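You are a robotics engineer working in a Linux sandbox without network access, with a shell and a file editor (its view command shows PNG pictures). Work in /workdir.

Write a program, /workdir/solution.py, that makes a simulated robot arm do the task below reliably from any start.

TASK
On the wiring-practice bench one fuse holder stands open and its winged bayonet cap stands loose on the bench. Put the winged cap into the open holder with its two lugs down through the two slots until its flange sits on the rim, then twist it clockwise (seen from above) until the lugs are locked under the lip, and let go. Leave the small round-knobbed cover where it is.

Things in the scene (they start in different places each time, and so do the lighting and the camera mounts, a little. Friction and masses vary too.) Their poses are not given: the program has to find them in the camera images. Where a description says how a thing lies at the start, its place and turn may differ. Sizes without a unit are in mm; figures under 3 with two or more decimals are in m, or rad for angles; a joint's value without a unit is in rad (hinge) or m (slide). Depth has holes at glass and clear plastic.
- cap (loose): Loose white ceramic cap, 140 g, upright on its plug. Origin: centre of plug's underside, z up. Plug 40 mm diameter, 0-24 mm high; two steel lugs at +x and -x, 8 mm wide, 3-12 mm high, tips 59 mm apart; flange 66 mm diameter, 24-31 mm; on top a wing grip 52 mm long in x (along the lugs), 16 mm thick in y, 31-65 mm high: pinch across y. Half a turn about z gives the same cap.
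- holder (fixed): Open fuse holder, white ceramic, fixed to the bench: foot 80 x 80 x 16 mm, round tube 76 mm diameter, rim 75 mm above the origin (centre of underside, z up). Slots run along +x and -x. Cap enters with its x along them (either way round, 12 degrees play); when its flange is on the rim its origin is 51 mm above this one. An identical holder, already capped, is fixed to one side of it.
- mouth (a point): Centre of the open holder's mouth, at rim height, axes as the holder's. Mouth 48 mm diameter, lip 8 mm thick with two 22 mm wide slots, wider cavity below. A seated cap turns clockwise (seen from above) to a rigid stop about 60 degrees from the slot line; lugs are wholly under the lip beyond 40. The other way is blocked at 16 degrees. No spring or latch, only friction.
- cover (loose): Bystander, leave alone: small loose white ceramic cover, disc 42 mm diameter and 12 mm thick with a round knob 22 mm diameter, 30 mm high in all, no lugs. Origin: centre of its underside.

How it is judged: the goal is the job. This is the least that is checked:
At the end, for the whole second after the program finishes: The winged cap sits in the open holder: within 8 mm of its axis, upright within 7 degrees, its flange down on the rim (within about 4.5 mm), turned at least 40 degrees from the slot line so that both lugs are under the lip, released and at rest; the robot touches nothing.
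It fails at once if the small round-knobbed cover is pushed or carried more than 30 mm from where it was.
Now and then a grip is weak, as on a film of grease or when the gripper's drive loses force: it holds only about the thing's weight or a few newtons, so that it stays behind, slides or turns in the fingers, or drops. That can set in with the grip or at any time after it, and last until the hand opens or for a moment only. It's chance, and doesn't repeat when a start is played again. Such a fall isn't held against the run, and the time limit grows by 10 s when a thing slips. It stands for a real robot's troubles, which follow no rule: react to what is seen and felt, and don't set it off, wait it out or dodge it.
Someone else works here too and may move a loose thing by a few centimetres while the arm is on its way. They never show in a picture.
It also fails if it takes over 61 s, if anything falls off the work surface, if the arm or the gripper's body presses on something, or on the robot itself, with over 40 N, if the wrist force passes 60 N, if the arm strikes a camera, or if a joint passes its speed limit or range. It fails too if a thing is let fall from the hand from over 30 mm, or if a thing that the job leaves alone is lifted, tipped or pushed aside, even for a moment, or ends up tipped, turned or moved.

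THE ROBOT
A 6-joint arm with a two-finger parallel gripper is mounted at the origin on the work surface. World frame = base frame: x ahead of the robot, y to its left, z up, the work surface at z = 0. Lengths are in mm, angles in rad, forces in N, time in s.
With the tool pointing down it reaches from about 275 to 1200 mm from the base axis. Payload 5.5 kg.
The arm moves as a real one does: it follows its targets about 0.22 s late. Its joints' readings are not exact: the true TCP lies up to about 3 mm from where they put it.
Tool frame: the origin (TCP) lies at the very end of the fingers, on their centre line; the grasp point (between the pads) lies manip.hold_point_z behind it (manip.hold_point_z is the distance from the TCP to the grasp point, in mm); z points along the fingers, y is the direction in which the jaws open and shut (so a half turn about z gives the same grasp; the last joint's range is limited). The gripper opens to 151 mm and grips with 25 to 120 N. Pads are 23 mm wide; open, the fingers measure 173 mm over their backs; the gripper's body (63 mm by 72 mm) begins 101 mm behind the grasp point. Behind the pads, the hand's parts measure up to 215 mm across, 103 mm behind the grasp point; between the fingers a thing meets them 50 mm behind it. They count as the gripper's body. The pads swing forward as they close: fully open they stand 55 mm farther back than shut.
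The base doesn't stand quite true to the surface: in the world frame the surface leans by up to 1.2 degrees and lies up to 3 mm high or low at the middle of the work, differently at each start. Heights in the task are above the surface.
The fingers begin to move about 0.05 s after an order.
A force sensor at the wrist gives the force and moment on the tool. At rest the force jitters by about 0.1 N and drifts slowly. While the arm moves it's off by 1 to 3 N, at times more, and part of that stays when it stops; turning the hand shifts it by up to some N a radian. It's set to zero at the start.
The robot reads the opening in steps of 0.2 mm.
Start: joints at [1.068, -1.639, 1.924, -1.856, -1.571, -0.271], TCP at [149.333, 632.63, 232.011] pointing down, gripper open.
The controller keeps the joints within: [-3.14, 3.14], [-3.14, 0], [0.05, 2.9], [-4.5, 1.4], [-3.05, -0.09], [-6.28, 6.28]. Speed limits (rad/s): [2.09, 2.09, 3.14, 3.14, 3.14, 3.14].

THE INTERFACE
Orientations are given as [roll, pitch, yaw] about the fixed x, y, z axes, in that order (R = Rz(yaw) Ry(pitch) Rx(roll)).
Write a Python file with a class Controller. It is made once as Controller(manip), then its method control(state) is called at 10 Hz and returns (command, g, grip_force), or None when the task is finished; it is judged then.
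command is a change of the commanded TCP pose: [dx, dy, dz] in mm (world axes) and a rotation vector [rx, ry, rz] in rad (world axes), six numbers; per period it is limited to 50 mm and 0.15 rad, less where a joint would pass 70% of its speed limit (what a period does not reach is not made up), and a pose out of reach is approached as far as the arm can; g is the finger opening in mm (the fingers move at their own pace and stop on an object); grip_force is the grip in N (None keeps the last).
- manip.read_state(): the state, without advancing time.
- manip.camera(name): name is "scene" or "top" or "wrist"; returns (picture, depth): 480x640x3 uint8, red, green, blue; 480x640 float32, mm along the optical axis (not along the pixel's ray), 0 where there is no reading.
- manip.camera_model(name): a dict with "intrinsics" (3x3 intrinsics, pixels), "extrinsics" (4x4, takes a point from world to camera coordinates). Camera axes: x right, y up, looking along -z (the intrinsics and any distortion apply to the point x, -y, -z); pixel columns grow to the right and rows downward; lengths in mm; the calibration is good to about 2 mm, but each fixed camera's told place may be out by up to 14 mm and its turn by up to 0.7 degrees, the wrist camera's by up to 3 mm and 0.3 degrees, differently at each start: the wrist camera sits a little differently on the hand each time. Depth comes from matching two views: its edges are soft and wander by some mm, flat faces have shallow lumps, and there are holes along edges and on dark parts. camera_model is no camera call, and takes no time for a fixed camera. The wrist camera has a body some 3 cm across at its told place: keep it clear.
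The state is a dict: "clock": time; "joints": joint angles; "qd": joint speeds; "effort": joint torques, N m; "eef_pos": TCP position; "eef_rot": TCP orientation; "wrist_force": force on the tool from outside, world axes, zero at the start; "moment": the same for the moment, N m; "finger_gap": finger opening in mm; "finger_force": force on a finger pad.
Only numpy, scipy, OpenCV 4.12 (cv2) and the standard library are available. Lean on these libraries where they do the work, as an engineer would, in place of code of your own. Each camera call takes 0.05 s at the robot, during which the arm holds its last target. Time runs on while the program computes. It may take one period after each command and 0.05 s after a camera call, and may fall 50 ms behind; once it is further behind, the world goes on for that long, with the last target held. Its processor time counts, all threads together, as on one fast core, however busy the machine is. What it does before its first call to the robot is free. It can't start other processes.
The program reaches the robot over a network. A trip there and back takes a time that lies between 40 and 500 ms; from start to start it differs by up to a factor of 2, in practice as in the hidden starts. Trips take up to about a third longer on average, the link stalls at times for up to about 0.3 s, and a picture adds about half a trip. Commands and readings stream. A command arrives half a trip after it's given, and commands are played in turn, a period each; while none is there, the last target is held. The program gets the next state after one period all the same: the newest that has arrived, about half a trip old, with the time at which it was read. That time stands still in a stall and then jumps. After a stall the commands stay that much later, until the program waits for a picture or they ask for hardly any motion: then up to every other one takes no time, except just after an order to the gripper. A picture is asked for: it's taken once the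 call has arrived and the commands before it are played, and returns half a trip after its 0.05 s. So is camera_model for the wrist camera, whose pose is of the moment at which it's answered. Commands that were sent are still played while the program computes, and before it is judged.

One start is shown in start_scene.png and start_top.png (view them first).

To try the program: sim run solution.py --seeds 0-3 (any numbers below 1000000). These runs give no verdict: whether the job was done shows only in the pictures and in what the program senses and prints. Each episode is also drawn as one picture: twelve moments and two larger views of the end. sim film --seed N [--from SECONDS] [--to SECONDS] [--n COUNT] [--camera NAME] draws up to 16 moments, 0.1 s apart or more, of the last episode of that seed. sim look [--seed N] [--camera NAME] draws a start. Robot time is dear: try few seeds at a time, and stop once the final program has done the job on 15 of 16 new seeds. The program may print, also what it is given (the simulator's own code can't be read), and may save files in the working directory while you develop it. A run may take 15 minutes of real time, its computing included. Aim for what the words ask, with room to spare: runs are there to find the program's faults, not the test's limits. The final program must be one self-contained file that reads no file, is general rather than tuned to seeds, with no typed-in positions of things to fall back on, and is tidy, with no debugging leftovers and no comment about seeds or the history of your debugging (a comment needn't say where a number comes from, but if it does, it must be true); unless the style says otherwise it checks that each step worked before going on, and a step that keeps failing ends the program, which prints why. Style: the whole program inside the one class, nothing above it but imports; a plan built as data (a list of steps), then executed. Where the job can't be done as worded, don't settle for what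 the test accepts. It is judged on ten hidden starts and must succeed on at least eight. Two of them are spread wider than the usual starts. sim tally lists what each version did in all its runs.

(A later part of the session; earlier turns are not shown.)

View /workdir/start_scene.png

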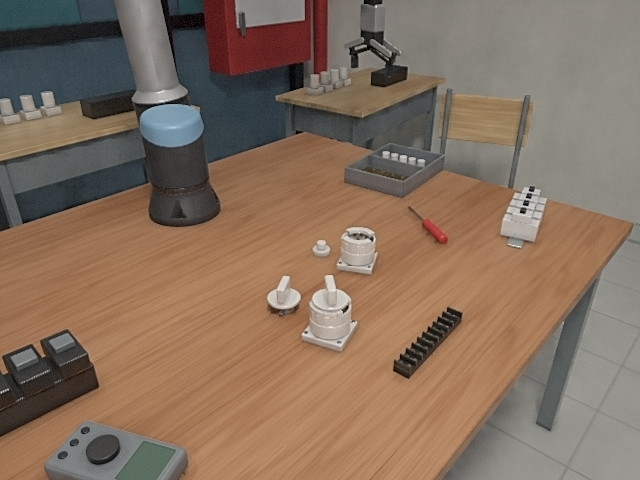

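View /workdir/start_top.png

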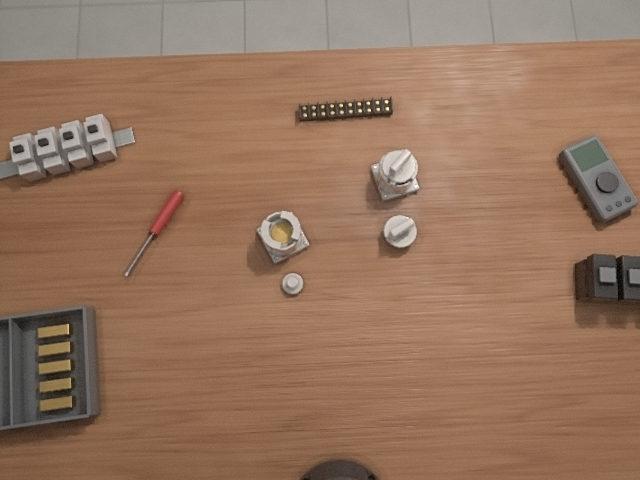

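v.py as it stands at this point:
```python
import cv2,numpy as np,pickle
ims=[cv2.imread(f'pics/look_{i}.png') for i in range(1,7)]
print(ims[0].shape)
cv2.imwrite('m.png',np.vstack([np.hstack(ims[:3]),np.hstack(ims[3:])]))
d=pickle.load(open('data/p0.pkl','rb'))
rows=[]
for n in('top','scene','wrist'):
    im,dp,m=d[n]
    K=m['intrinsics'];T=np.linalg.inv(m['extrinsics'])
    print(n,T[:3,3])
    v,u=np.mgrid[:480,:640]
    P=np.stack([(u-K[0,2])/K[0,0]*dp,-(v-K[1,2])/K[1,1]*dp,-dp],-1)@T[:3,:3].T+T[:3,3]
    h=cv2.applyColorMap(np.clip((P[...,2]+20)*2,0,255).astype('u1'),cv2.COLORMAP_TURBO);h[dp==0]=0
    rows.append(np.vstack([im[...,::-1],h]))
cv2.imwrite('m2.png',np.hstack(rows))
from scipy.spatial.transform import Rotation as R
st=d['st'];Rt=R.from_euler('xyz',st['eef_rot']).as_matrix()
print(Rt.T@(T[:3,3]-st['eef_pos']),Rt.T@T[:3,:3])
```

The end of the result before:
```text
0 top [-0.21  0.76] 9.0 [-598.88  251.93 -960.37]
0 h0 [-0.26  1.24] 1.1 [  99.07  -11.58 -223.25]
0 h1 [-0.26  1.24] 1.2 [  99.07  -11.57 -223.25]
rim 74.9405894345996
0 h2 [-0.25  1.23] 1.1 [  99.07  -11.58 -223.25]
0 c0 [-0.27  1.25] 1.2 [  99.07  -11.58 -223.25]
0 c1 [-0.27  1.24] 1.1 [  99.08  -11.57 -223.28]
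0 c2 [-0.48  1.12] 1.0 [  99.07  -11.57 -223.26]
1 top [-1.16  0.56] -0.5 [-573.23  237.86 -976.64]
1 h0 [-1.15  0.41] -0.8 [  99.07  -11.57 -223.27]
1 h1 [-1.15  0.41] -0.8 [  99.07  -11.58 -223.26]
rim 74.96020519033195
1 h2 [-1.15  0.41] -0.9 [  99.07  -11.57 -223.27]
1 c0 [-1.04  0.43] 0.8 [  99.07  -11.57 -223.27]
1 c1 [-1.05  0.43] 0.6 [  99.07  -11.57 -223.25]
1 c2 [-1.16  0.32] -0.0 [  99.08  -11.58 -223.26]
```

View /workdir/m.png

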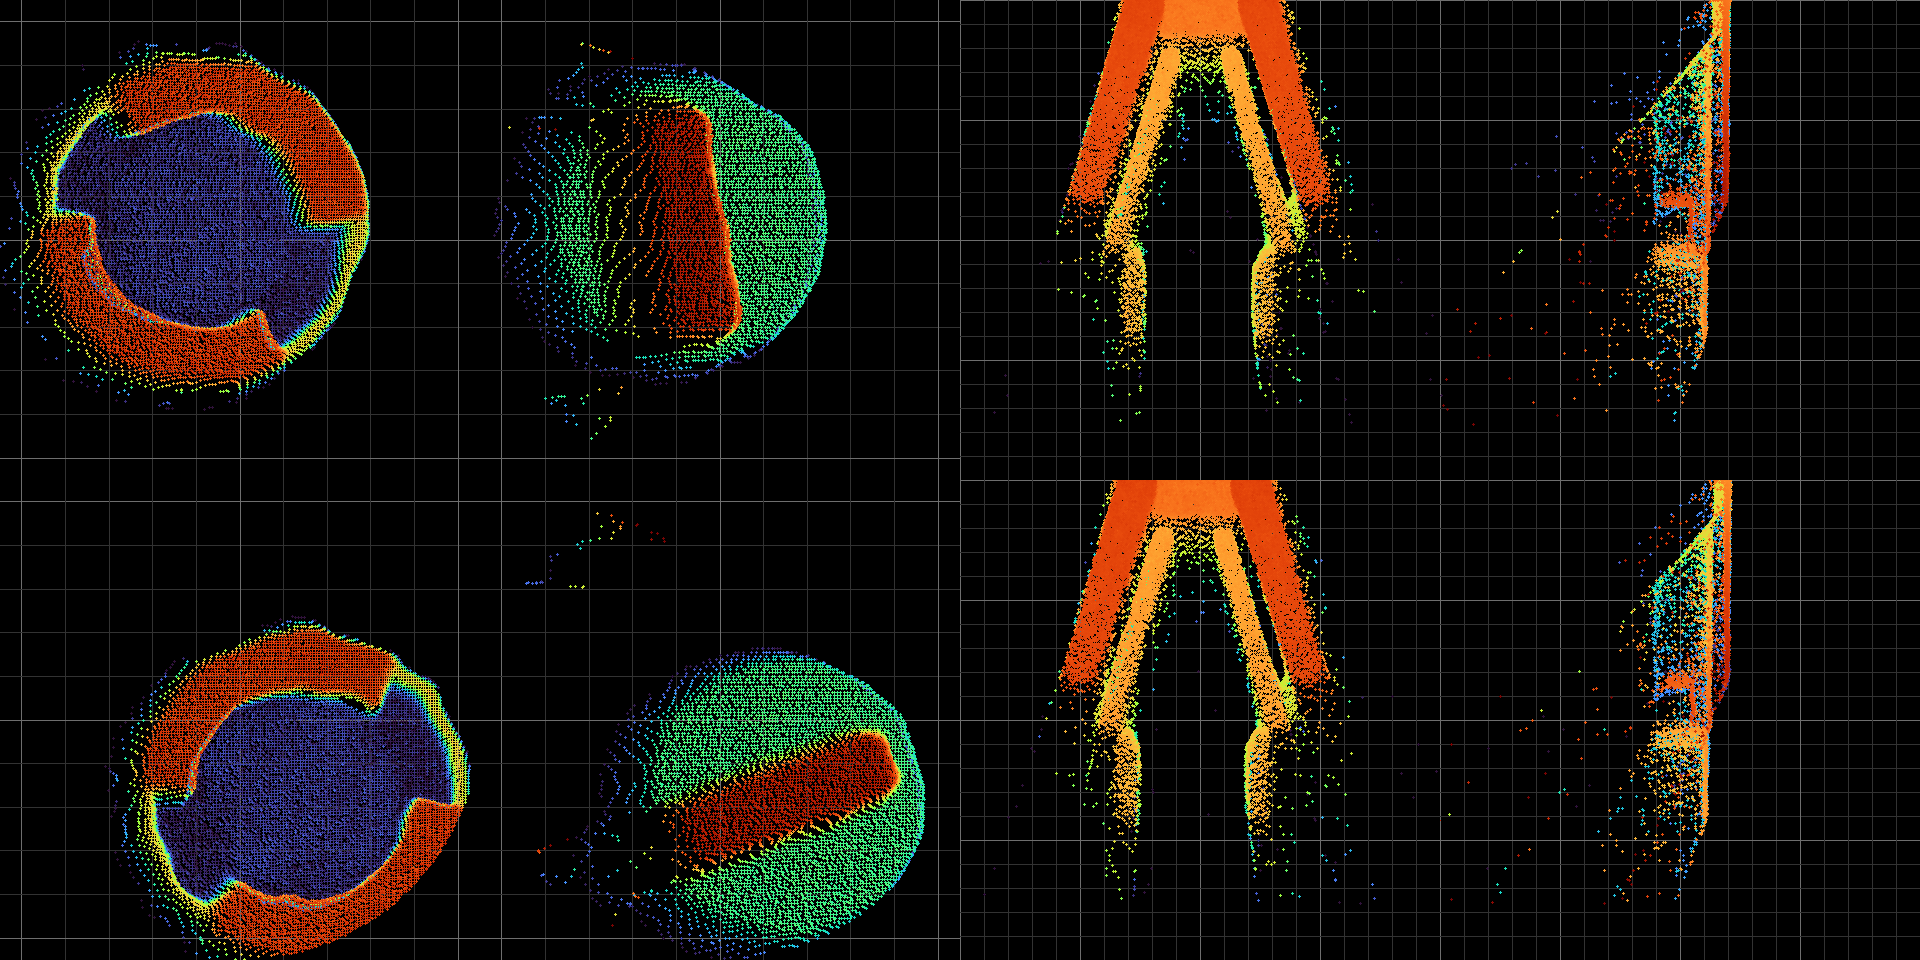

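```bash
cd /workdir; cat > solution.py <<'E'
import cv2
import numpy as np
from scipy import ndimage
from scipy.optimize import least_squares
from scipy.spatial.transform import Rotation


class Controller:
    """Puts the winged bayonet cap into the open fuse holder and locks it.

    Poses are 4x4 matrices in the bench frame (z = height above the surface). The hand's
    target is the vector [x, y, z, yaw, pitch] in that frame. Steps are generators that
    yield once per control period and raise Failed when their check does not hold.
    """

    class Failed(Exception):
        """A step did not work; the text says why."""

    # The parts (mm, rad).
    RIM = 75.0
    SEAT = 51.0
    FLANGE_RADIUS = 33.0
    FLANGE_TOP = 31.0
    WING_TOP = 65.0
    WING_THICKNESS = 16.0
    STOP_ANGLE = np.radians(60)
    LOCKED_ANGLE = np.radians(47)

    # The hand (mm, N, s).
    PERIOD = 0.1
    OPENING = 38.0
    GRIP_FORCE = 40.0
    GRIP_HEIGHT = 38.0
    TRAVEL_HEIGHT = 150.0
    TOUCH_FORCE = 6.0
    BUMP_FORCE = 15.0

    CELL = 3.0
    MAP_CORNER = np.array([150.0, -600.0])
    MAP_SHAPE = (300, 400)
    MAX_FAILURES = 4

    def __init__(self, manip):
        self.manip = manip
        # Each step: its name, its action, and the step to go back to if it fails.
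        self.plan = [
            ("survey", self.survey, "survey"),
            ("measure holder", self.measure_holder, "survey"),
            ("find cap", self.find_cap, "find cap"),
            ("grasp", self.grasp, "find cap"),
            ("lift", self.lift, "find cap"),
            ("carry", self.carry, "find cap"),
            ("insert", self.insert, "carry"),
            ("twist", self.twist, "find cap"),
            ("release", self.release, "release"),
            ("verify", self.verify, "find cap"),
        ]
        self.state = None
        self.bench = np.eye(4)
        self.sent = None
        self.target = None
        self.opening = self.OPENING
        self.heights = None
        self.holder = None
        self.capped = None
        self.cap = None
        self.held = None
        self.runner = self.execute()

    # ------------------------------------------------------------------ execution

    def control(self, state):
        self.state = state
        if self.sent is None:
            self.sent = self.tool()
            self.target = self.measured()
        if next(self.runner, "done") == "done":
            return None
        goal = self.bench @ self.hand_pose(self.target)
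        turn = Rotation.from_matrix(goal[:3, :3] @ self.sent[:3, :3].T).as_rotvec()
        command = np.r_[goal[:3, 3] - self.sent[:3, 3], turn]
        self.sent = goal
        return command, self.opening, self.GRIP_FORCE

    def execute(self):
        names = [name for name, _, _ in self.plan]
        failures = dict.fromkeys(names, 0)
        index = 0
        while index < len(self.plan):
            name, action, fallback = self.plan[index]
            try:
                yield from action()
                self.report(f"{name}: done")
                index += 1
            except self.Failed as reason:
                self.report(f"{name}: failed, {reason}")
                failures[name] += 1
                if failures[name] >= self.MAX_FAILURES:
                    self.report(f"giving up: '{name}' keeps failing ({reason})")
                    return
                index = names.index(fallback)

    def report(self, text):
        print(f"[{self.state['clock']:5.1f} s] {text}")

    def require(self, condition, reason):
        if not condition:
            raise self.Failed(reason)

    # ------------------------------------------------------------------ steps

    def survey(self):
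        """Find the parts roughly in the top camera's height map."""
        points = self.look("top")
        self.heights, known = self.height_map(self.level_bench(points))
        self.capped = self.match(self.heights, known, self.capped_profile)
        self.holder = self.match(self.heights, known, self.holder_profile)
        self.cap = self.match(self.heights, known, self.cap_profile)
        yield

    def measure_holder(self):
        yaw = self.target[3]
        yield from self.move(self.viewpoint(self.holder, self.TRAVEL_HEIGHT, yaw, 60))
        points = self.level_bench(self.look("wrist"))
        self.holder = self.fit_holder(points)

    def find_cap(self):
        self.opening = self.OPENING
        yaw = self.nearest_yaw(self.yaw_of(self.cap))
        yield from self.move([*self.target[:2], self.TRAVEL_HEIGHT, *self.target[3:]], settle=False)
        yield from self.move(self.viewpoint(self.cap, self.TRAVEL_HEIGHT, yaw, 20))
        self.cap = self.fit_loose_cap(self.look("wrist"))

    def grasp(self):
        yield from self.move(self.grip_target(self.WING_TOP + 25), settle=False)
        yield from self.move(self.grip_target(self.WING_TOP + 10))
        self.cap = self.fit_loose_cap(self.look("wrist"))
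        yield from self.move(self.grip_target(self.WING_TOP + 6), settle=False)
        yield from self.move(self.grip_target(self.GRIP_HEIGHT), speed=60)
        self.opening = 0.0
        yield from self.wait_for_fingers()
        gap = self.state["finger_gap"]
        self.require(abs(gap - self.WING_THICKNESS) < 3, f"the fingers closed to {gap:.1f} mm")
        self.held = np.linalg.inv(self.tool()) @ self.cap

    def lift(self):
        yield from self.move(self.target + [0, 0, 15, 0, 0], speed=100)
        self.held = self.fit_held_cap(self.look("wrist"))

    def carry(self):
        yaw = self.nearest_yaw(self.yaw_of(self.holder))
        height = self.TRAVEL_HEIGHT + 20
        yield from self.move([*self.target[:2], height, *self.target[3:]], settle=False)
        yield from self.move(self.viewpoint(self.holder, height, yaw, 60), settle=False)
        yield from self.move(self.viewpoint(self.holder, self.GRIP_HEIGHT + self.RIM + 15, yaw, 70))
        points = self.look("wrist")
        self.held = self.fit_held_cap(points)
        self.holder = self.fit_holder(points)

    def insert(self):
        yield from self.move(self.place_target(self.RIM + 12), settle=False)
        yield from self.move(self.place_target(self.RIM + 4))
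        self.held = self.fit_held_cap(self.look("wrist"))
        touched = yield from self.creep(self.place_target(self.SEAT - 5))
        depth = (self.tool() @ self.held)[2, 3] - self.holder[2, 3]
        self.require(touched and abs(depth - self.SEAT) < 3, f"the cap stopped at {depth:.1f} mm")

    def twist(self):
        yield from self.move(self.target - [0, 0, 0, np.radians(54), 0], turn_rate=0.7)

    def release(self):
        self.opening = self.OPENING
        yield from self.wait_for_fingers()
        self.cap = self.tool() @ self.held
        yield from self.move(self.target + [0, 0, 60, 0, 0])

    def verify(self):
        self.cap = self.fit_loose_cap(self.look("wrist"))
        self.report(f"{np.linalg.inv(self.holder) @ self.cap[:, 3]} {np.degrees(self.yaw_of(self.holder) - self.yaw_of(self.cap)) % 180}")
        yield

    # ------------------------------------------------------------------ motion

    def move(self, goal, speed=450.0, turn_rate=1.3, settle=True):
        """Glide to the goal along a straight line; stop and fail on a bump."""
        start, change = self.target, np.asarray(goal, float) - self.target
        distance, angle = np.linalg.norm(change[:3]), np.linalg.norm(change[3:])
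        duration = max(1.5 * distance / speed, 1.5 * angle / turn_rate,
                       np.sqrt(distance / 250), np.sqrt(angle))
        count = int(duration / self.PERIOD) + 1
        for share in np.arange(1, count + 1) / count:
            self.target = start + change * share ** 2 * (3 - 2 * share)
            yield
        if settle:
            yield from self.settle()

    def settle(self):
        for _ in range(20):
            yield
            error = self.target - self.measured()
            if np.linalg.norm(error[:3]) < 0.6 and np.linalg.norm(error[3:]) < 0.005:
                return

    def creep(self, goal, lead=4.0):
        zero = self.force()
        for _ in range(100):
            if np.linalg.norm(self.force() - zero) > self.TOUCH_FORCE:
                self.target[2] = self.measured()[2] + 0.5
                yield from self.settle()
                return True
            if self.measured()[2] < goal[2] + 0.5:
                break
            self.target = self.target + np.clip(goal - self.target, -1.2, 1.2)
            self.target[2] = max(self.target[2], self.measured()[2] - lead)
            yield
        return False

    def wait_for_fingers(self):
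        gaps = []
        for _ in range(30):
            yield
            gaps.append(self.state["finger_gap"])
            if len(gaps) > 7 and np.ptp(gaps[-3:]) < 0.3:
                return

    def force(self):
        return self.bench[:3, :3].T @ self.state["wrist_force"]

    def tool(self):
        """The measured pose of the TCP."""
        world = np.eye(4)
        world[:3, :3] = Rotation.from_euler("xyz", self.state["eef_rot"]).as_matrix()
        world[:3, 3] = self.state["eef_pos"]
        return np.linalg.inv(self.bench) @ world

    def measured(self):
        """The measured pose of the TCP, in the form of a target."""
        pose = self.tool()
        _, pitch, yaw = Rotation.from_matrix(pose[:3, :3]).as_euler("xyz")
        if self.target is not None:
            yaw = self.target[3] + self.wrap(yaw - self.target[3], 2 * np.pi)
        return np.r_[pose[:3, 3], yaw, pitch]

    def nearest_yaw(self, yaw):
        """The yaw equal to this one up to half turns that needs the least wrist travel."""
        near = np.clip(self.target[3], -1.2, 1.5)
        return near + self.wrap(yaw - near, np.pi)

    def viewpoint(self, thing, height, yaw, setback):
        """A target from which the wrist camera sees the thing ahead of the fingers."""
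        xy = thing[:2, 3] - setback * np.array([np.cos(yaw), np.sin(yaw)])
        return np.r_[xy, height, yaw, 0.0]

    def grip_target(self, height):
        """A target over the wing, with the fingertips this high above the cap's origin."""
        yaw = self.nearest_yaw(self.yaw_of(self.cap))
        return np.r_[self.cap[:3, 3] + [0, 0, height], yaw, 0.0]

    def place_target(self, height):
        """The target that holds the cap on the holder's axis, this high above its origin."""
        yaw = self.nearest_yaw(self.yaw_of(self.holder))
        offset = self.hand_pose([0, 0, 0, yaw, 0]) @ self.held[:, 3]
        return np.r_[self.holder[:3, 3] + [0, 0, height] - offset[:3], yaw, 0.0]

    # ------------------------------------------------------------------ geometry

    @staticmethod
    def pose(position, yaw=0.0, pitch=0.0, roll=0.0):
        matrix = np.eye(4)
        matrix[:3, :3] = Rotation.from_euler("xyz", [roll, pitch, yaw]).as_matrix()
        matrix[:3, 3] = position
        return matrix

    def hand_pose(self, target):
        return self.pose(target[:3], target[3], target[4], np.pi)

    @staticmethod
    def yaw_of(pose):
        return np.arctan2(pose[1, 0], pose[0, 0])

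    @staticmethod
    def wrap(angle, period):
        return (angle + period / 2) % period - period / 2

    @staticmethod
    def into(pose, points):
        """The points in the pose's own coordinates."""
        return (points - pose[:3, 3]) @ pose[:3, :3]

    @staticmethod
    def solid(*excesses):
        """Signed distance to a box or cylinder, from the distances beyond its faces."""
        excesses = np.array(excesses)
        return np.linalg.norm(np.maximum(excesses, 0), axis=0) + np.minimum(excesses.max(0), 0)

    def cap_distance(self, points):
        x, y, z = points.T
        r = np.hypot(x, y)
        return np.min([self.solid(r - 20, abs(z - 12) - 12),
                       self.solid(abs(x) - 29.5, abs(y) - 4, abs(z - 7.5) - 4.5),
                       self.solid(r - 33, abs(z - 27.5) - 3.5),
                       self.solid(abs(x) - 26, abs(y) - 8, abs(z - 46) - 19)], axis=0)

    def holder_distance(self, points):
        x, y, z = points.T
        r = np.hypot(x, y)
        in_slot = abs(x) * np.sin(0.48) - abs(y) * np.cos(0.48)
        return np.min([self.solid(abs(x) - 40, abs(y) - 40, abs(z - 8) - 8),
                       self.solid(r - 38, abs(z - 24) - 24),
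                       self.solid(abs(r - 35.5) - 2.5, abs(z - 40) - 27),
                       self.solid(abs(r - 31) - 7, in_slot, abs(z - 71) - 4)], axis=0)

    @staticmethod
    def cap_profile(x, y):
        return np.select([(abs(x) < 26) & (abs(y) < 8), np.hypot(x, y) < 33], [65.0, 31.0])

    @staticmethod
    def holder_profile(x, y):
        r = np.hypot(x, y)
        return np.select([r < 24, r < 38, np.maximum(abs(x), abs(y)) < 40], [50.0, 72.0, 16.0])

    def capped_profile(self, x, y):
        cap = self.cap_profile(x, y)
        return np.where(cap > 0, cap + self.SEAT, self.holder_profile(x, y))

    # ------------------------------------------------------------------ vision

    def look(self, camera):
        """The camera's depth points in the bench frame, without the smear along depth edges."""
        _, depth = self.manip.camera(camera)
        model = self.manip.camera_model(camera)
        self.state = self.manip.read_state()
        valid = depth > 0
        if camera == "wrist":
            smooth = cv2.medianBlur(depth, 3)
            valid &= cv2.morphologyEx(smooth, cv2.MORPH_GRADIENT, np.ones((3, 3))) < 8
        rows, columns = np.nonzero(valid)
        (fx, _, cx), (_, fy, cy), _ = model["intrinsics"]
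        rays = np.c_[(columns - cx) / fx, (cy - rows) / fy, -np.ones(len(rows))]
        return self.into(model["extrinsics"] @ self.bench, rays * depth[valid, None])

    def level_bench(self, points):
        """Lay the bench frame on the surface seen; returns the points in the new frame."""
        surface = points[abs(points[:, 2]) < 35][::20]
        self.require(len(surface) > 500, "the bench is not in view")
        for tolerance in (12, 6, 3, 2):
            basis = np.c_[surface[:, :2], np.ones(len(surface))]
            plane = np.linalg.lstsq(basis, surface[:, 2], rcond=None)[0]
            surface = surface[abs(basis @ plane - surface[:, 2]) < tolerance]
        change = self.pose([0, 0, plane[2]], pitch=-plane[0], roll=plane[1])
        self.bench = self.bench @ change
        self.target[:3] = self.into(change, self.target[:3])
        return self.into(change, points)

    def height_map(self, points):
        """Greatest height in each cell of a grid over the bench, and which cells were seen."""
        cells = np.round((points[:, :2] - self.MAP_CORNER) / self.CELL).astype(int)
        inside = np.all((cells >= 0) & (cells < self.MAP_SHAPE), axis=1)
        heights = np.full(self.MAP_SHAPE, -np.inf)
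        np.maximum.at(heights, tuple(cells[inside].T), points[inside, 2])
        return np.maximum(heights, 0).astype(np.float32), (heights > -20).astype(np.float32)

    def match(self, heights, known, profile):
        """The pose at which a part's height profile agrees best with the map."""
        x, y = np.mgrid[-16:17, -16:17] * self.CELL
        window = (np.hypot(x, y) <= 48).astype(np.float32)
        seen = cv2.filter2D(known, -1, window)
        energy = cv2.filter2D(heights ** 2, -1, window)
        best = (np.inf, None)
        for yaw in np.arange(0, np.pi, np.pi / 8):
            c, s = np.cos(yaw), np.sin(yaw)
            shape = cv2.GaussianBlur(profile(c * x + s * y, c * y - s * x), (0, 0), 1.0)
            cost = (energy - 2 * cv2.filter2D(heights, -1, window * shape)
                    + cv2.filter2D(known, -1, window * shape ** 2)) / np.maximum(seen, 1)
            cost[seen < 0.6 * window.sum()] = np.inf
            cell = np.unravel_index(cost.argmin(), cost.shape)
            if cost[cell] < best[0]:
                best = (cost[cell], self.pose([*(self.MAP_CORNER + self.CELL * np.array(cell)), 0], yaw))
        self.report(f"match {np.sqrt(best[0]):.1f} {best[1][:2, 3]} {np.degrees(self.yaw_of(best[1])):.0f}")
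        return best[1]

    def fit(self, distance, points, guess, free=range(6)):
        """Refine a pose so the points lie on the shape; returns it and the share that do."""
        points = points[::len(points) // 2500 + 1]

        def moved(values):
            change = np.zeros(6)
            change[list(free)] = values
            return guess @ self.pose(change[:3], *change[3:] / 30)

        result = least_squares(lambda values: distance(self.into(moved(values), points)),
                               np.zeros(len(free)), loss="soft_l1", f_scale=1.0,
                               ftol=1e-4, max_nfev=25)
        return moved(result.x), np.mean(abs(result.fun) < 2.5)

    def without_hand(self, points):
        x, y, z = self.into(self.tool(), points).T
        half_gap = self.state["finger_gap"] / 2
        fingers = (abs(x) < 17) & (abs(abs(y) - half_gap - 7) < 11) & (z < 4)
        links = (abs(x) < 40) & (abs(y) < 120) & (z < -40)
        return points[~(fingers | links)]

    def near(self, points, thing, radius):
        return np.hypot(*(points[:, :2] - thing[:2, 3]).T) < radius

    def bar_pose(self, points, below):
        """A level pose under the points' centre, its x along their longest spread."""
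        axis = np.linalg.eigh(np.cov(points[:, :2].T))[1][:, 1]
        return self.pose(points.mean(0) - [0, 0, below], np.arctan2(axis[1], axis[0]))

    def fit_holder(self, points):
        points = points[self.near(points, self.holder, 65) & (abs(points[:, 2] - 45) < 35)]
        rim = points[points[:, 2] > self.RIM - 4]
        self.require(len(rim) > 500, "no rim is seen")
        guess = self.bar_pose(rim, self.RIM) @ self.pose([0, 0, 0], np.pi / 2)
        points = points[self.near(points, guess, 44) & (points[:, 2] > 55)]
        holder, share = self.fit(self.holder_distance, points, guess, free=range(4))
        self.report(f"holder {holder[:3, 3].round(1)} {np.degrees(self.yaw_of(holder)) % 180:.1f} {share:.2f} guess {guess[:3, 3].round(1)} {np.degrees(self.yaw_of(guess)) % 180:.1f}")
        self.require(share > 0.8, "what is seen is not an open holder")
        return holder

    def loose_points(self, points, around, radius):
        """The points near a pose that belong to neither bench, hand nor the two holders."""
        points = points[(points[:, 2] > 8) & self.near(points, around, radius)]
        points = self.without_hand(points)
        points = points[~self.near(points, self.capped, 50)]
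        return points[self.holder_distance(self.into(self.holder, points)) > 3.5]

    def fit_loose_cap(self, points):
        points = self.loose_points(points, self.cap, 110)
        self.require(len(points) > 500, "the cap is not in view")
        top = np.percentile(points[:, 2], 98)
        guess = self.bar_pose(points[points[:, 2] > top - 4], self.WING_TOP)
        points = points[self.cap_distance(self.into(guess, points)) < 8]
        cap, share = self.fit(self.cap_distance, points, guess)
        self.report(f"cap {cap[:3, 3].round(1)} {np.degrees(self.yaw_of(cap)) % 180:.1f} tilt {np.degrees(cap[:2, 2]).round(1)} {share:.2f} n {len(points)} guess {guess[:3, 3].round(1)}")
        self.require(share > 0.8, "what is seen is not the cap")
        return cap

    def fit_held_cap(self, points):
        guess = self.tool() @ self.held
        points = self.loose_points(points, guess, 50)
        self.require(len(points) > 500, "the cap is not in the hand")
        cap, share = self.fit(self.cap_distance, points, guess)
        held = np.linalg.inv(self.tool()) @ cap
        self.report(f"held {held[:3, 3].round(1)} {np.degrees(self.yaw_of(held)) % 180:.1f} tilt {np.degrees(held[:2, 2]).round(1)} {share:.2f} n {len(points)}")
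        self.require(share > 0.8, "what is seen is not the cap")
        return held
E
cat > off.py <<'E'
import pickle,numpy as np,time,glob
from solution import Controller
class M:
    def camera(s,n): return s.s[:2]
    def camera_model(s,n): return s.s[2]
    def read_state(s): return s.s[3] if len(s.s)>3 else st0
st0=pickle.load(open('data/p0.pkl','rb'))['st']
for f in sorted(glob.glob('data/[qt]*.pkl')):
    d=pickle.load(open(f,'rb')); m=M(); c=Controller(m); m.s=d['top']; print(f)
    t=time.time(); c.control(st0); print(time.time()-t)
    if 'h0' in d:
        m.s=d['h0']; c.level_bench(c.look('wrist'))
        for k in ('h0','h1','h2'):
            t=time.time();m.s=d[k]; c.holder=c.fit_holder(c.look('wrist')); print(time.time()-t)
        for k in ('c0','c1','c2'):
            t=time.time();m.s=d[k]; c.cap=c.fit_loose_cap(c.look('wrist')); print(time.time()-t)
E
OMP_NUM_THREADS=1 python3 off.py
```

```text
data/q0.pkl
[  0.2 s] match 13.2 [687. -66.] 158
[  0.2 s] match 12.5 [654.  69.] 0
[  0.2 s] match 6.7 [462.  93.] 112
0.39099907875061035
[  4.2 s] holder [6.468e+02 7.330e+01 1.000e-01] 154.1 0.99 guess [ 6.462e+02  7.530e+01 -1.000e-01] 151.1
0.037548065185546875
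[  5.8 s] holder [6.467e+02 7.240e+01 1.000e-01] 152.6 0.99 guess [ 6.459e+02  7.460e+01 -1.000e-01] 149.8
0.05065345764160156
[  7.4 s] holder [6.454e+02 7.230e+01 1.000e-01] 149.8 0.98 guess [ 6.485e+02  7.250e+01 -1.000e-01] 139.3
0.04323625564575195
[  9.4 s] cap [449.2  96.4   0. ] 99.8 tilt [-0.2 -0.2] 0.99 n 5103 guess [ 4.505e+02  9.640e+01 -2.000e-01]
0.04358363151550293
[ 11.1 s] cap [4.49e+02 9.81e+01 1.00e-01] 100.0 tilt [-0.   0.1] 1.00 n 4723 guess [ 4.511e+02  9.680e+01 -2.000e-01]
0.06673669815063477
[ 13.0 s] cap [449.1  93.9   0. ] 98.9 tilt [0.3 0. ] 1.00 n 4567 guess [ 4.506e+02  9.780e+01 -2.000e-01]
0.06518125534057617
data/q1.pkl
[  0.1 s] match 14.3 [621. 204.] 112
[  0.1 s] match 12.7 [ 675. -102.] 22
[  0.1 s] match 6.1 [ 462. -243.] 22
0.3384854793548584
[  4.7 s] holder [ 687.9 -115.8   -0. ] 22.7 0.99 guess [ 6.869e+02 -1.173e+02 -2.000e-01] 23.5
0.037008047103881836
[  6.2 s] holder [ 6.836e+02 -1.169e+02  1.000e-01] 24.6 1.00 guess [ 6.869e+02 -1.177e+02 -1.000e-01] 23.9
0.044533491134643555
[  7.8 s] holder [ 687.6 -113.9   -0. ] 25.9 0.98 guess [ 6.881e+02 -1.164e+02 -2.000e-01] 24.9
0.038388729095458984
[  9.9 s] cap [ 471.6 -257.5    1.5] 21.2 tilt [-0.1  0.2] 0.99 n 5539 guess [ 475.  -257.2    1.2]
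0.044715166091918945
[ 11.4 s] cap [ 472.2 -255.9    1.2] 20.6 tilt [-0.2  0.1] 0.99 n 4917 guess [ 475.  -257.1    0.9]
0.04645395278930664
[ 13.4 s] cap [ 470.6 -260.1    1.2] 21.9 tilt [0.1 0.2] 1.00 n 4513 guess [ 473.  -257.7    1.1]
0.03647446632385254
data/t0.pkl
[  0.0 s] match 12.4 [ 606. -117.] 112
[  0.0 s] match 14.4 [594. 240.] 68
[  0.0 s] match 6.5 [498.   6.] 45
0.31816768646240234
data/t1.pkl
[  0.0 s] match 13.8 [675. 132.] 112
[  0.0 s] match 11.6 [567.  18.] 22
[  0.0 s] match 7.4 [453. -72.] 135
0.31685662269592285
```

```bash
cd /workdir; cat > z.py <<'E'
import pickle,cv2,numpy as np
o=[]
for f in (0,1):
    d=pickle.load(open(f'data/q{f}.pkl','rb'))
    o.append(np.hstack([cv2.resize(d[k][0][v-s:v+s,u-s:u+s,::-1],(600,600),interpolation=cv2.INTER_CUBIC) for k,u,v,s in (('h0',335,155,90),('h1',335,140,100),('c1',330,200,70))]))
cv2.imwrite('m.png',np.vstack(o))
E
python3 z.py
```

View /workdir/m.png

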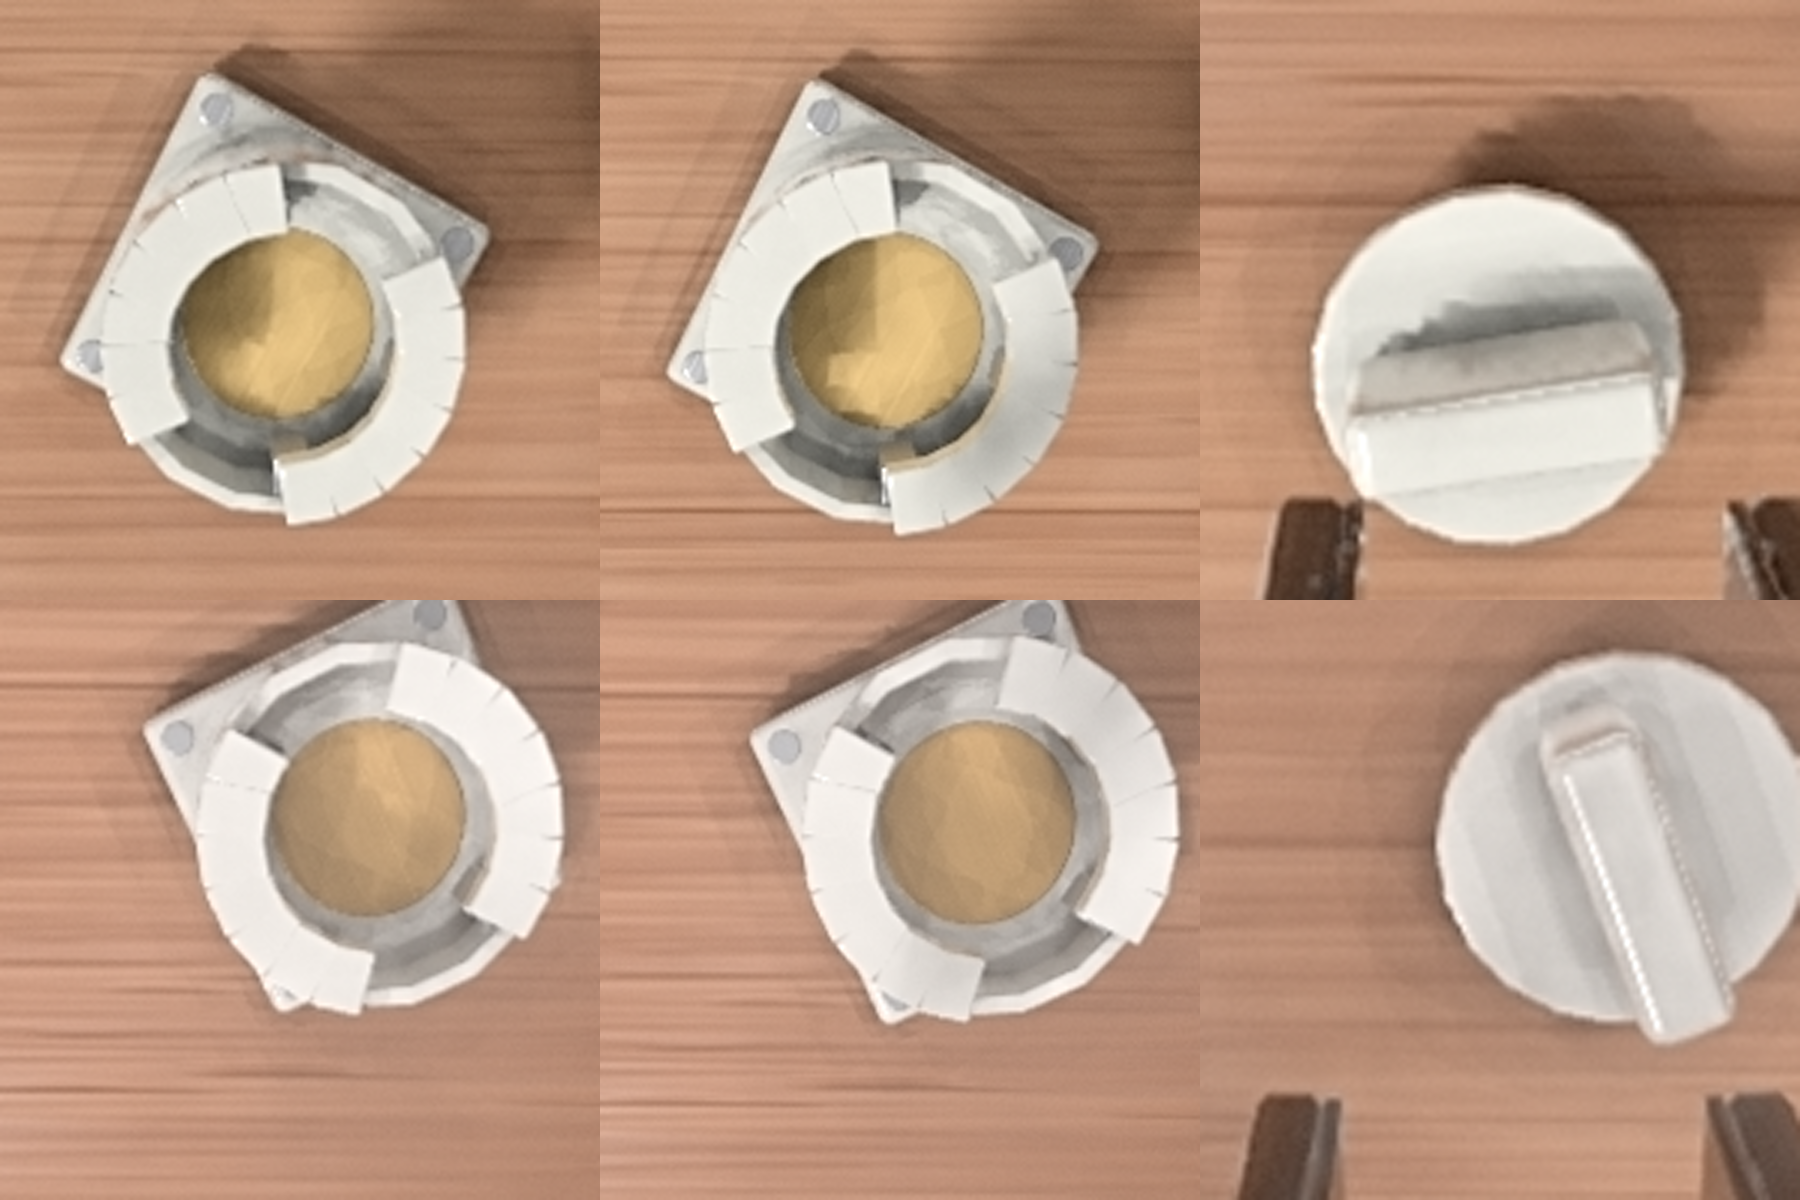

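```bash
cd /workdir; python3 - <<'E'
s=open('solution.py').read()
s=s.replace('''        _, depth = self.manip.camera(camera)
''','''        picture, depth = self.manip.camera(camera)
''')
s=s.replace('''        return self.into(model["extrinsics"] @ self.bench, rays * depth[valid, None])
''','''        self.view = (picture, depth, model)
        return self.into(model["extrinsics"] @ self.bench, rays * depth[valid, None])

    def project(self, points):
        """Pixel positions and depths of bench points in the last view."""
        model = self.view[2]
        to_camera = model["extrinsics"] @ self.bench
        local = (points @ to_camera[:3, :3].T + to_camera[:3, 3]) * [1, -1, -1]
        return (local @ model["intrinsics"].T)[..., :2] / local[..., 2:], local[..., 2]

    def snap(self, pose, outlines):
        """Shift and turn a pose so that its bright top faces meet their edges in the picture.

        Depth edges wander by some mm; those of the colour picture do not.
        """
        picture, depth, _ = self.view
        points = np.vstack([(line[1:] + line[:-1]) / 2 for line in outlines])
        normals = np.vstack([np.cross(np.diff(line, axis=0), [0, 0, 1]) for line in outlines])
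        normals /= np.linalg.norm(normals, axis=1, keepdims=True)
        step, reach = 0.25, 40
        across = points[:, None] + normals[:, None] * step * np.arange(-reach, reach + 1)[:, None]
        pixels, depths = self.project(across @ pose[:3, :3].T + pose[:3, 3])
        pixels = pixels.astype(np.float32)
        blue = cv2.remap(picture[..., 2].astype(np.float32), pixels, None, cv2.INTER_LINEAR,
                         borderMode=cv2.BORDER_REPLICATE)
        darkening = -ndimage.gaussian_filter1d(blue, 2.0, axis=1, order=1) / step
        strength = np.sqrt(np.maximum(darkening, 0))
        nearest = ndimage.minimum_filter(np.where(depth > 0, depth, 1e4), 7)
        seen = cv2.remap(nearest, pixels, None, cv2.INTER_NEAREST)[:, reach]
        visible = seen > depths[:, reach] - 10
        outward = np.c_[normals[:, :2], np.cross(points, normals)[:, 2] / 30][visible]
        strength, best = strength[visible], np.zeros(3)
        for pitch, count in ((0.75, 7), (0.25, 3)):
            trials = best + pitch * (np.indices([2 * count + 1] * 3).reshape(3, -1).T - count)
            index = np.clip(np.rint(trials @ outward.T / step).astype(int) + reach, 0, 2 * reach)
            best = trials[strength[np.arange(len(strength)), index].sum(1).argmax()]
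        self.report(f"  snap {best} n {visible.sum()}")
        self.dbg = (pose @ self.pose([best[0], best[1], 0], best[2] / 30), points[visible])
        return pose @ self.pose([best[0], best[1], 0], best[2] / 30)
''')
s=s.replace('''    @staticmethod
    def cap_profile''','''    @staticmethod
    def arc(radius, start, end, height):
        angles = np.linspace(start, end, int(abs(end - start) * radius / 2))
        return np.c_[radius * np.cos(angles), radius * np.sin(angles), np.full(len(angles), height)]

    @staticmethod
    def rectangle(x, y, height):
        corners = np.array([[x, y, height], [-x, y, height], [-x, -y, height], [x, -y, height]])
        return [np.linspace(a, b, int(np.linalg.norm(b - a) / 2))
                for a, b in zip(corners, np.roll(corners, -1, axis=0))]

    def cap_outlines(self):
        """The edges of the top faces, each running with its face on the left."""
        return [self.arc(33, 0, 2 * np.pi, 31), *self.rectangle(25, 7, 65)]

    def holder_outlines(self):
        outer = self.arc(38, self.SLOT_ANGLE, np.pi - self.SLOT_ANGLE, 75)
        inner = self.arc(24, np.pi - self.SLOT_ANGLE, self.SLOT_ANGLE, 75)
        lip = [outer, np.linspace(outer[-1], inner[0], 12), inner, np.linspace(inner[-1], outer[0], 12)]
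        return lip + [line * [-1, -1, 1] for line in lip] + self.rectangle(39.5, 39.5, 16)

    @staticmethod
    def cap_profile''')
s=s.replace("np.sin(0.48) - abs(y) * np.cos(0.48)","np.sin(self.SLOT_ANGLE) - abs(y) * np.cos(self.SLOT_ANGLE)")
s=s.replace("    STOP_ANGLE =","    SLOT_ANGLE = np.arcsin(11 / 24)\n    STOP_ANGLE =")
s=s.replace("free=range(4))\n","free=range(4))\n        holder = self.snap(holder, self.holder_outlines())\n")
s=s.replace("cap, share = self.fit(self.cap_distance, points, guess)\n","cap, share = self.fit(self.cap_distance, points, guess)\n        cap = self.snap(cap, self.cap_outlines())\n")
s=s.replace("        self.heights = None\n","        self.view = None\n        self.heights = None\n")
open('solution.py','w').write(s)
s=open('off.py').read()
s=s.replace("[qt]*","q*").replace("; print(time.time()-t)\n        for","; ov(c)\n        for").replace("c.look('wrist')); print(time.time()-t)","c.look('wrist')); ov(c)")
s=s.replace("st0=pickle","""import cv2
np.set_printoptions(suppress=True)
O=[]
def ov(c):
    T,p=c.dbg; px,_=c.project(p@T[:3,:3].T+T[:3,3]); ct=px.mean(0).astype(int)-80
    im=cv2.resize(np.pad(c.view[0],((80,80),(80,80),(0,0)))[ct[1]+80:ct[1]+240,ct[0]+80:ct[0]+240,::-1],(480,480),interpolation=cv2.INTER_CUBIC)
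    for q in (px-ct+.5)*3-.5: cv2.circle(im,(int(round(q[0])),int(round(q[1]))),1,(255,0,0),-1)
    O.append(im)
st0=pickle""")
s+="cv2.imwrite('m.png',np.vstack([np.hstack(O[i:i+4]) for i in (0,4,8)]))\n"
open('off.py','w').write(s)
E
OMP_NUM_THREADS=1 python3 off.py
```

View /workdir/m.png

```text
data/q0.pkl
[  0.2 s] match 13.2 [687. -66.] 158
[  0.2 s] match 12.5 [654.  69.] 0
[  0.2 s] match 6.7 [462.  93.] 112
0.44303178787231445
[  4.2 s]   snap [ 3.    0.75 -1.  ] n 242
[  4.2 s] holder [643.8  74.    0.1] 152.3 0.99 guess [646.2  75.3  -0.1] 151.1
[  5.8 s]   snap [3.  0.  0.5] n 242
[  5.8 s] holder [643.9  73.6   0.1] 152.1 0.99 guess [645.9  74.6  -0.1] 149.8
[  7.4 s]   snap [ 2.25 -0.75  1.5 ] n 214
[  7.4 s] holder [643.8  74.1   0.1] 152.7 0.98 guess [648.5  72.5  -0.1] 139.3
[  9.4 s]   snap [ 0.   -0.25  0.75] n 154
[  9.4 s] cap [449.5  96.4   0. ] 101.3 tilt [-0.2 -0.2] 0.99 n 5103 guess [450.5  96.4  -0.2]
[ 11.1 s]   snap [-1.25 -1.   -0.5 ] n 137
[ 11.1 s] cap [450.3  97.    0.1] 99.0 tilt [-0.   0.1] 1.00 n 4723 guess [451.1  96.8  -0.2]
[ 13.0 s]   snap [ 1.75 -0.75  0.  ] n 149
[ 13.0 s] cap [449.6  95.7   0. ] 98.9 tilt [0.3 0. ] 1.00 n 4567 guess [450.6  97.8  -0.2]
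data/q1.pkl
[  0.1 s] match 14.3 [621. 204.] 112
[  0.1 s] match 12.7 [ 675. -102.] 22
[  0.1 s] match 6.1 [ 462. -243.] 22
0.37430357933044434
[  4.7 s]   snap [ 2.5  -0.75  1.5 ] n 233
[  4.7 s] holder [ 685.3 -116.1   -0. ] 25.6 0.99 guess [ 686.9 -117.3   -0.2] 23.5
[  6.2 s]   snap [-1.5   0.25  0.5 ] n 216
[  6.2 s] holder [ 685.1 -116.5    0.1] 25.5 1.00 guess [ 686.9 -117.7   -0.1] 23.9
[  7.8 s]   snap [ 3.    0.75 -0.25] n 238
[  7.8 s] holder [ 685.3 -115.8   -0. ] 25.7 0.98 guess [ 688.1 -116.4   -0.2] 24.9
[  9.9 s]   snap [-1.25  1.75  1.75] n 153
[  9.9 s] cap [ 473.4 -258.7    1.5] 24.6 tilt [-0.1  0.2] 0.99 n 5539 guess [ 475.  -257.2    1.2]
[ 11.4 s]   snap [-1.    2.5   1.75] n 151
[ 11.4 s] cap [ 474.  -257.9    1.2] 23.9 tilt [-0.2  0.1] 0.99 n 4917 guess [ 475.  -257.1    0.9]
[ 13.4 s]   snap [-1.5  -0.25  0.75] n 143
[ 13.4 s] cap [ 471.9 -259.3    1.2] 23.3 tilt [0.1 0.2] 1.00 n 4513 guess [ 473.  -257.7    1.1]
```

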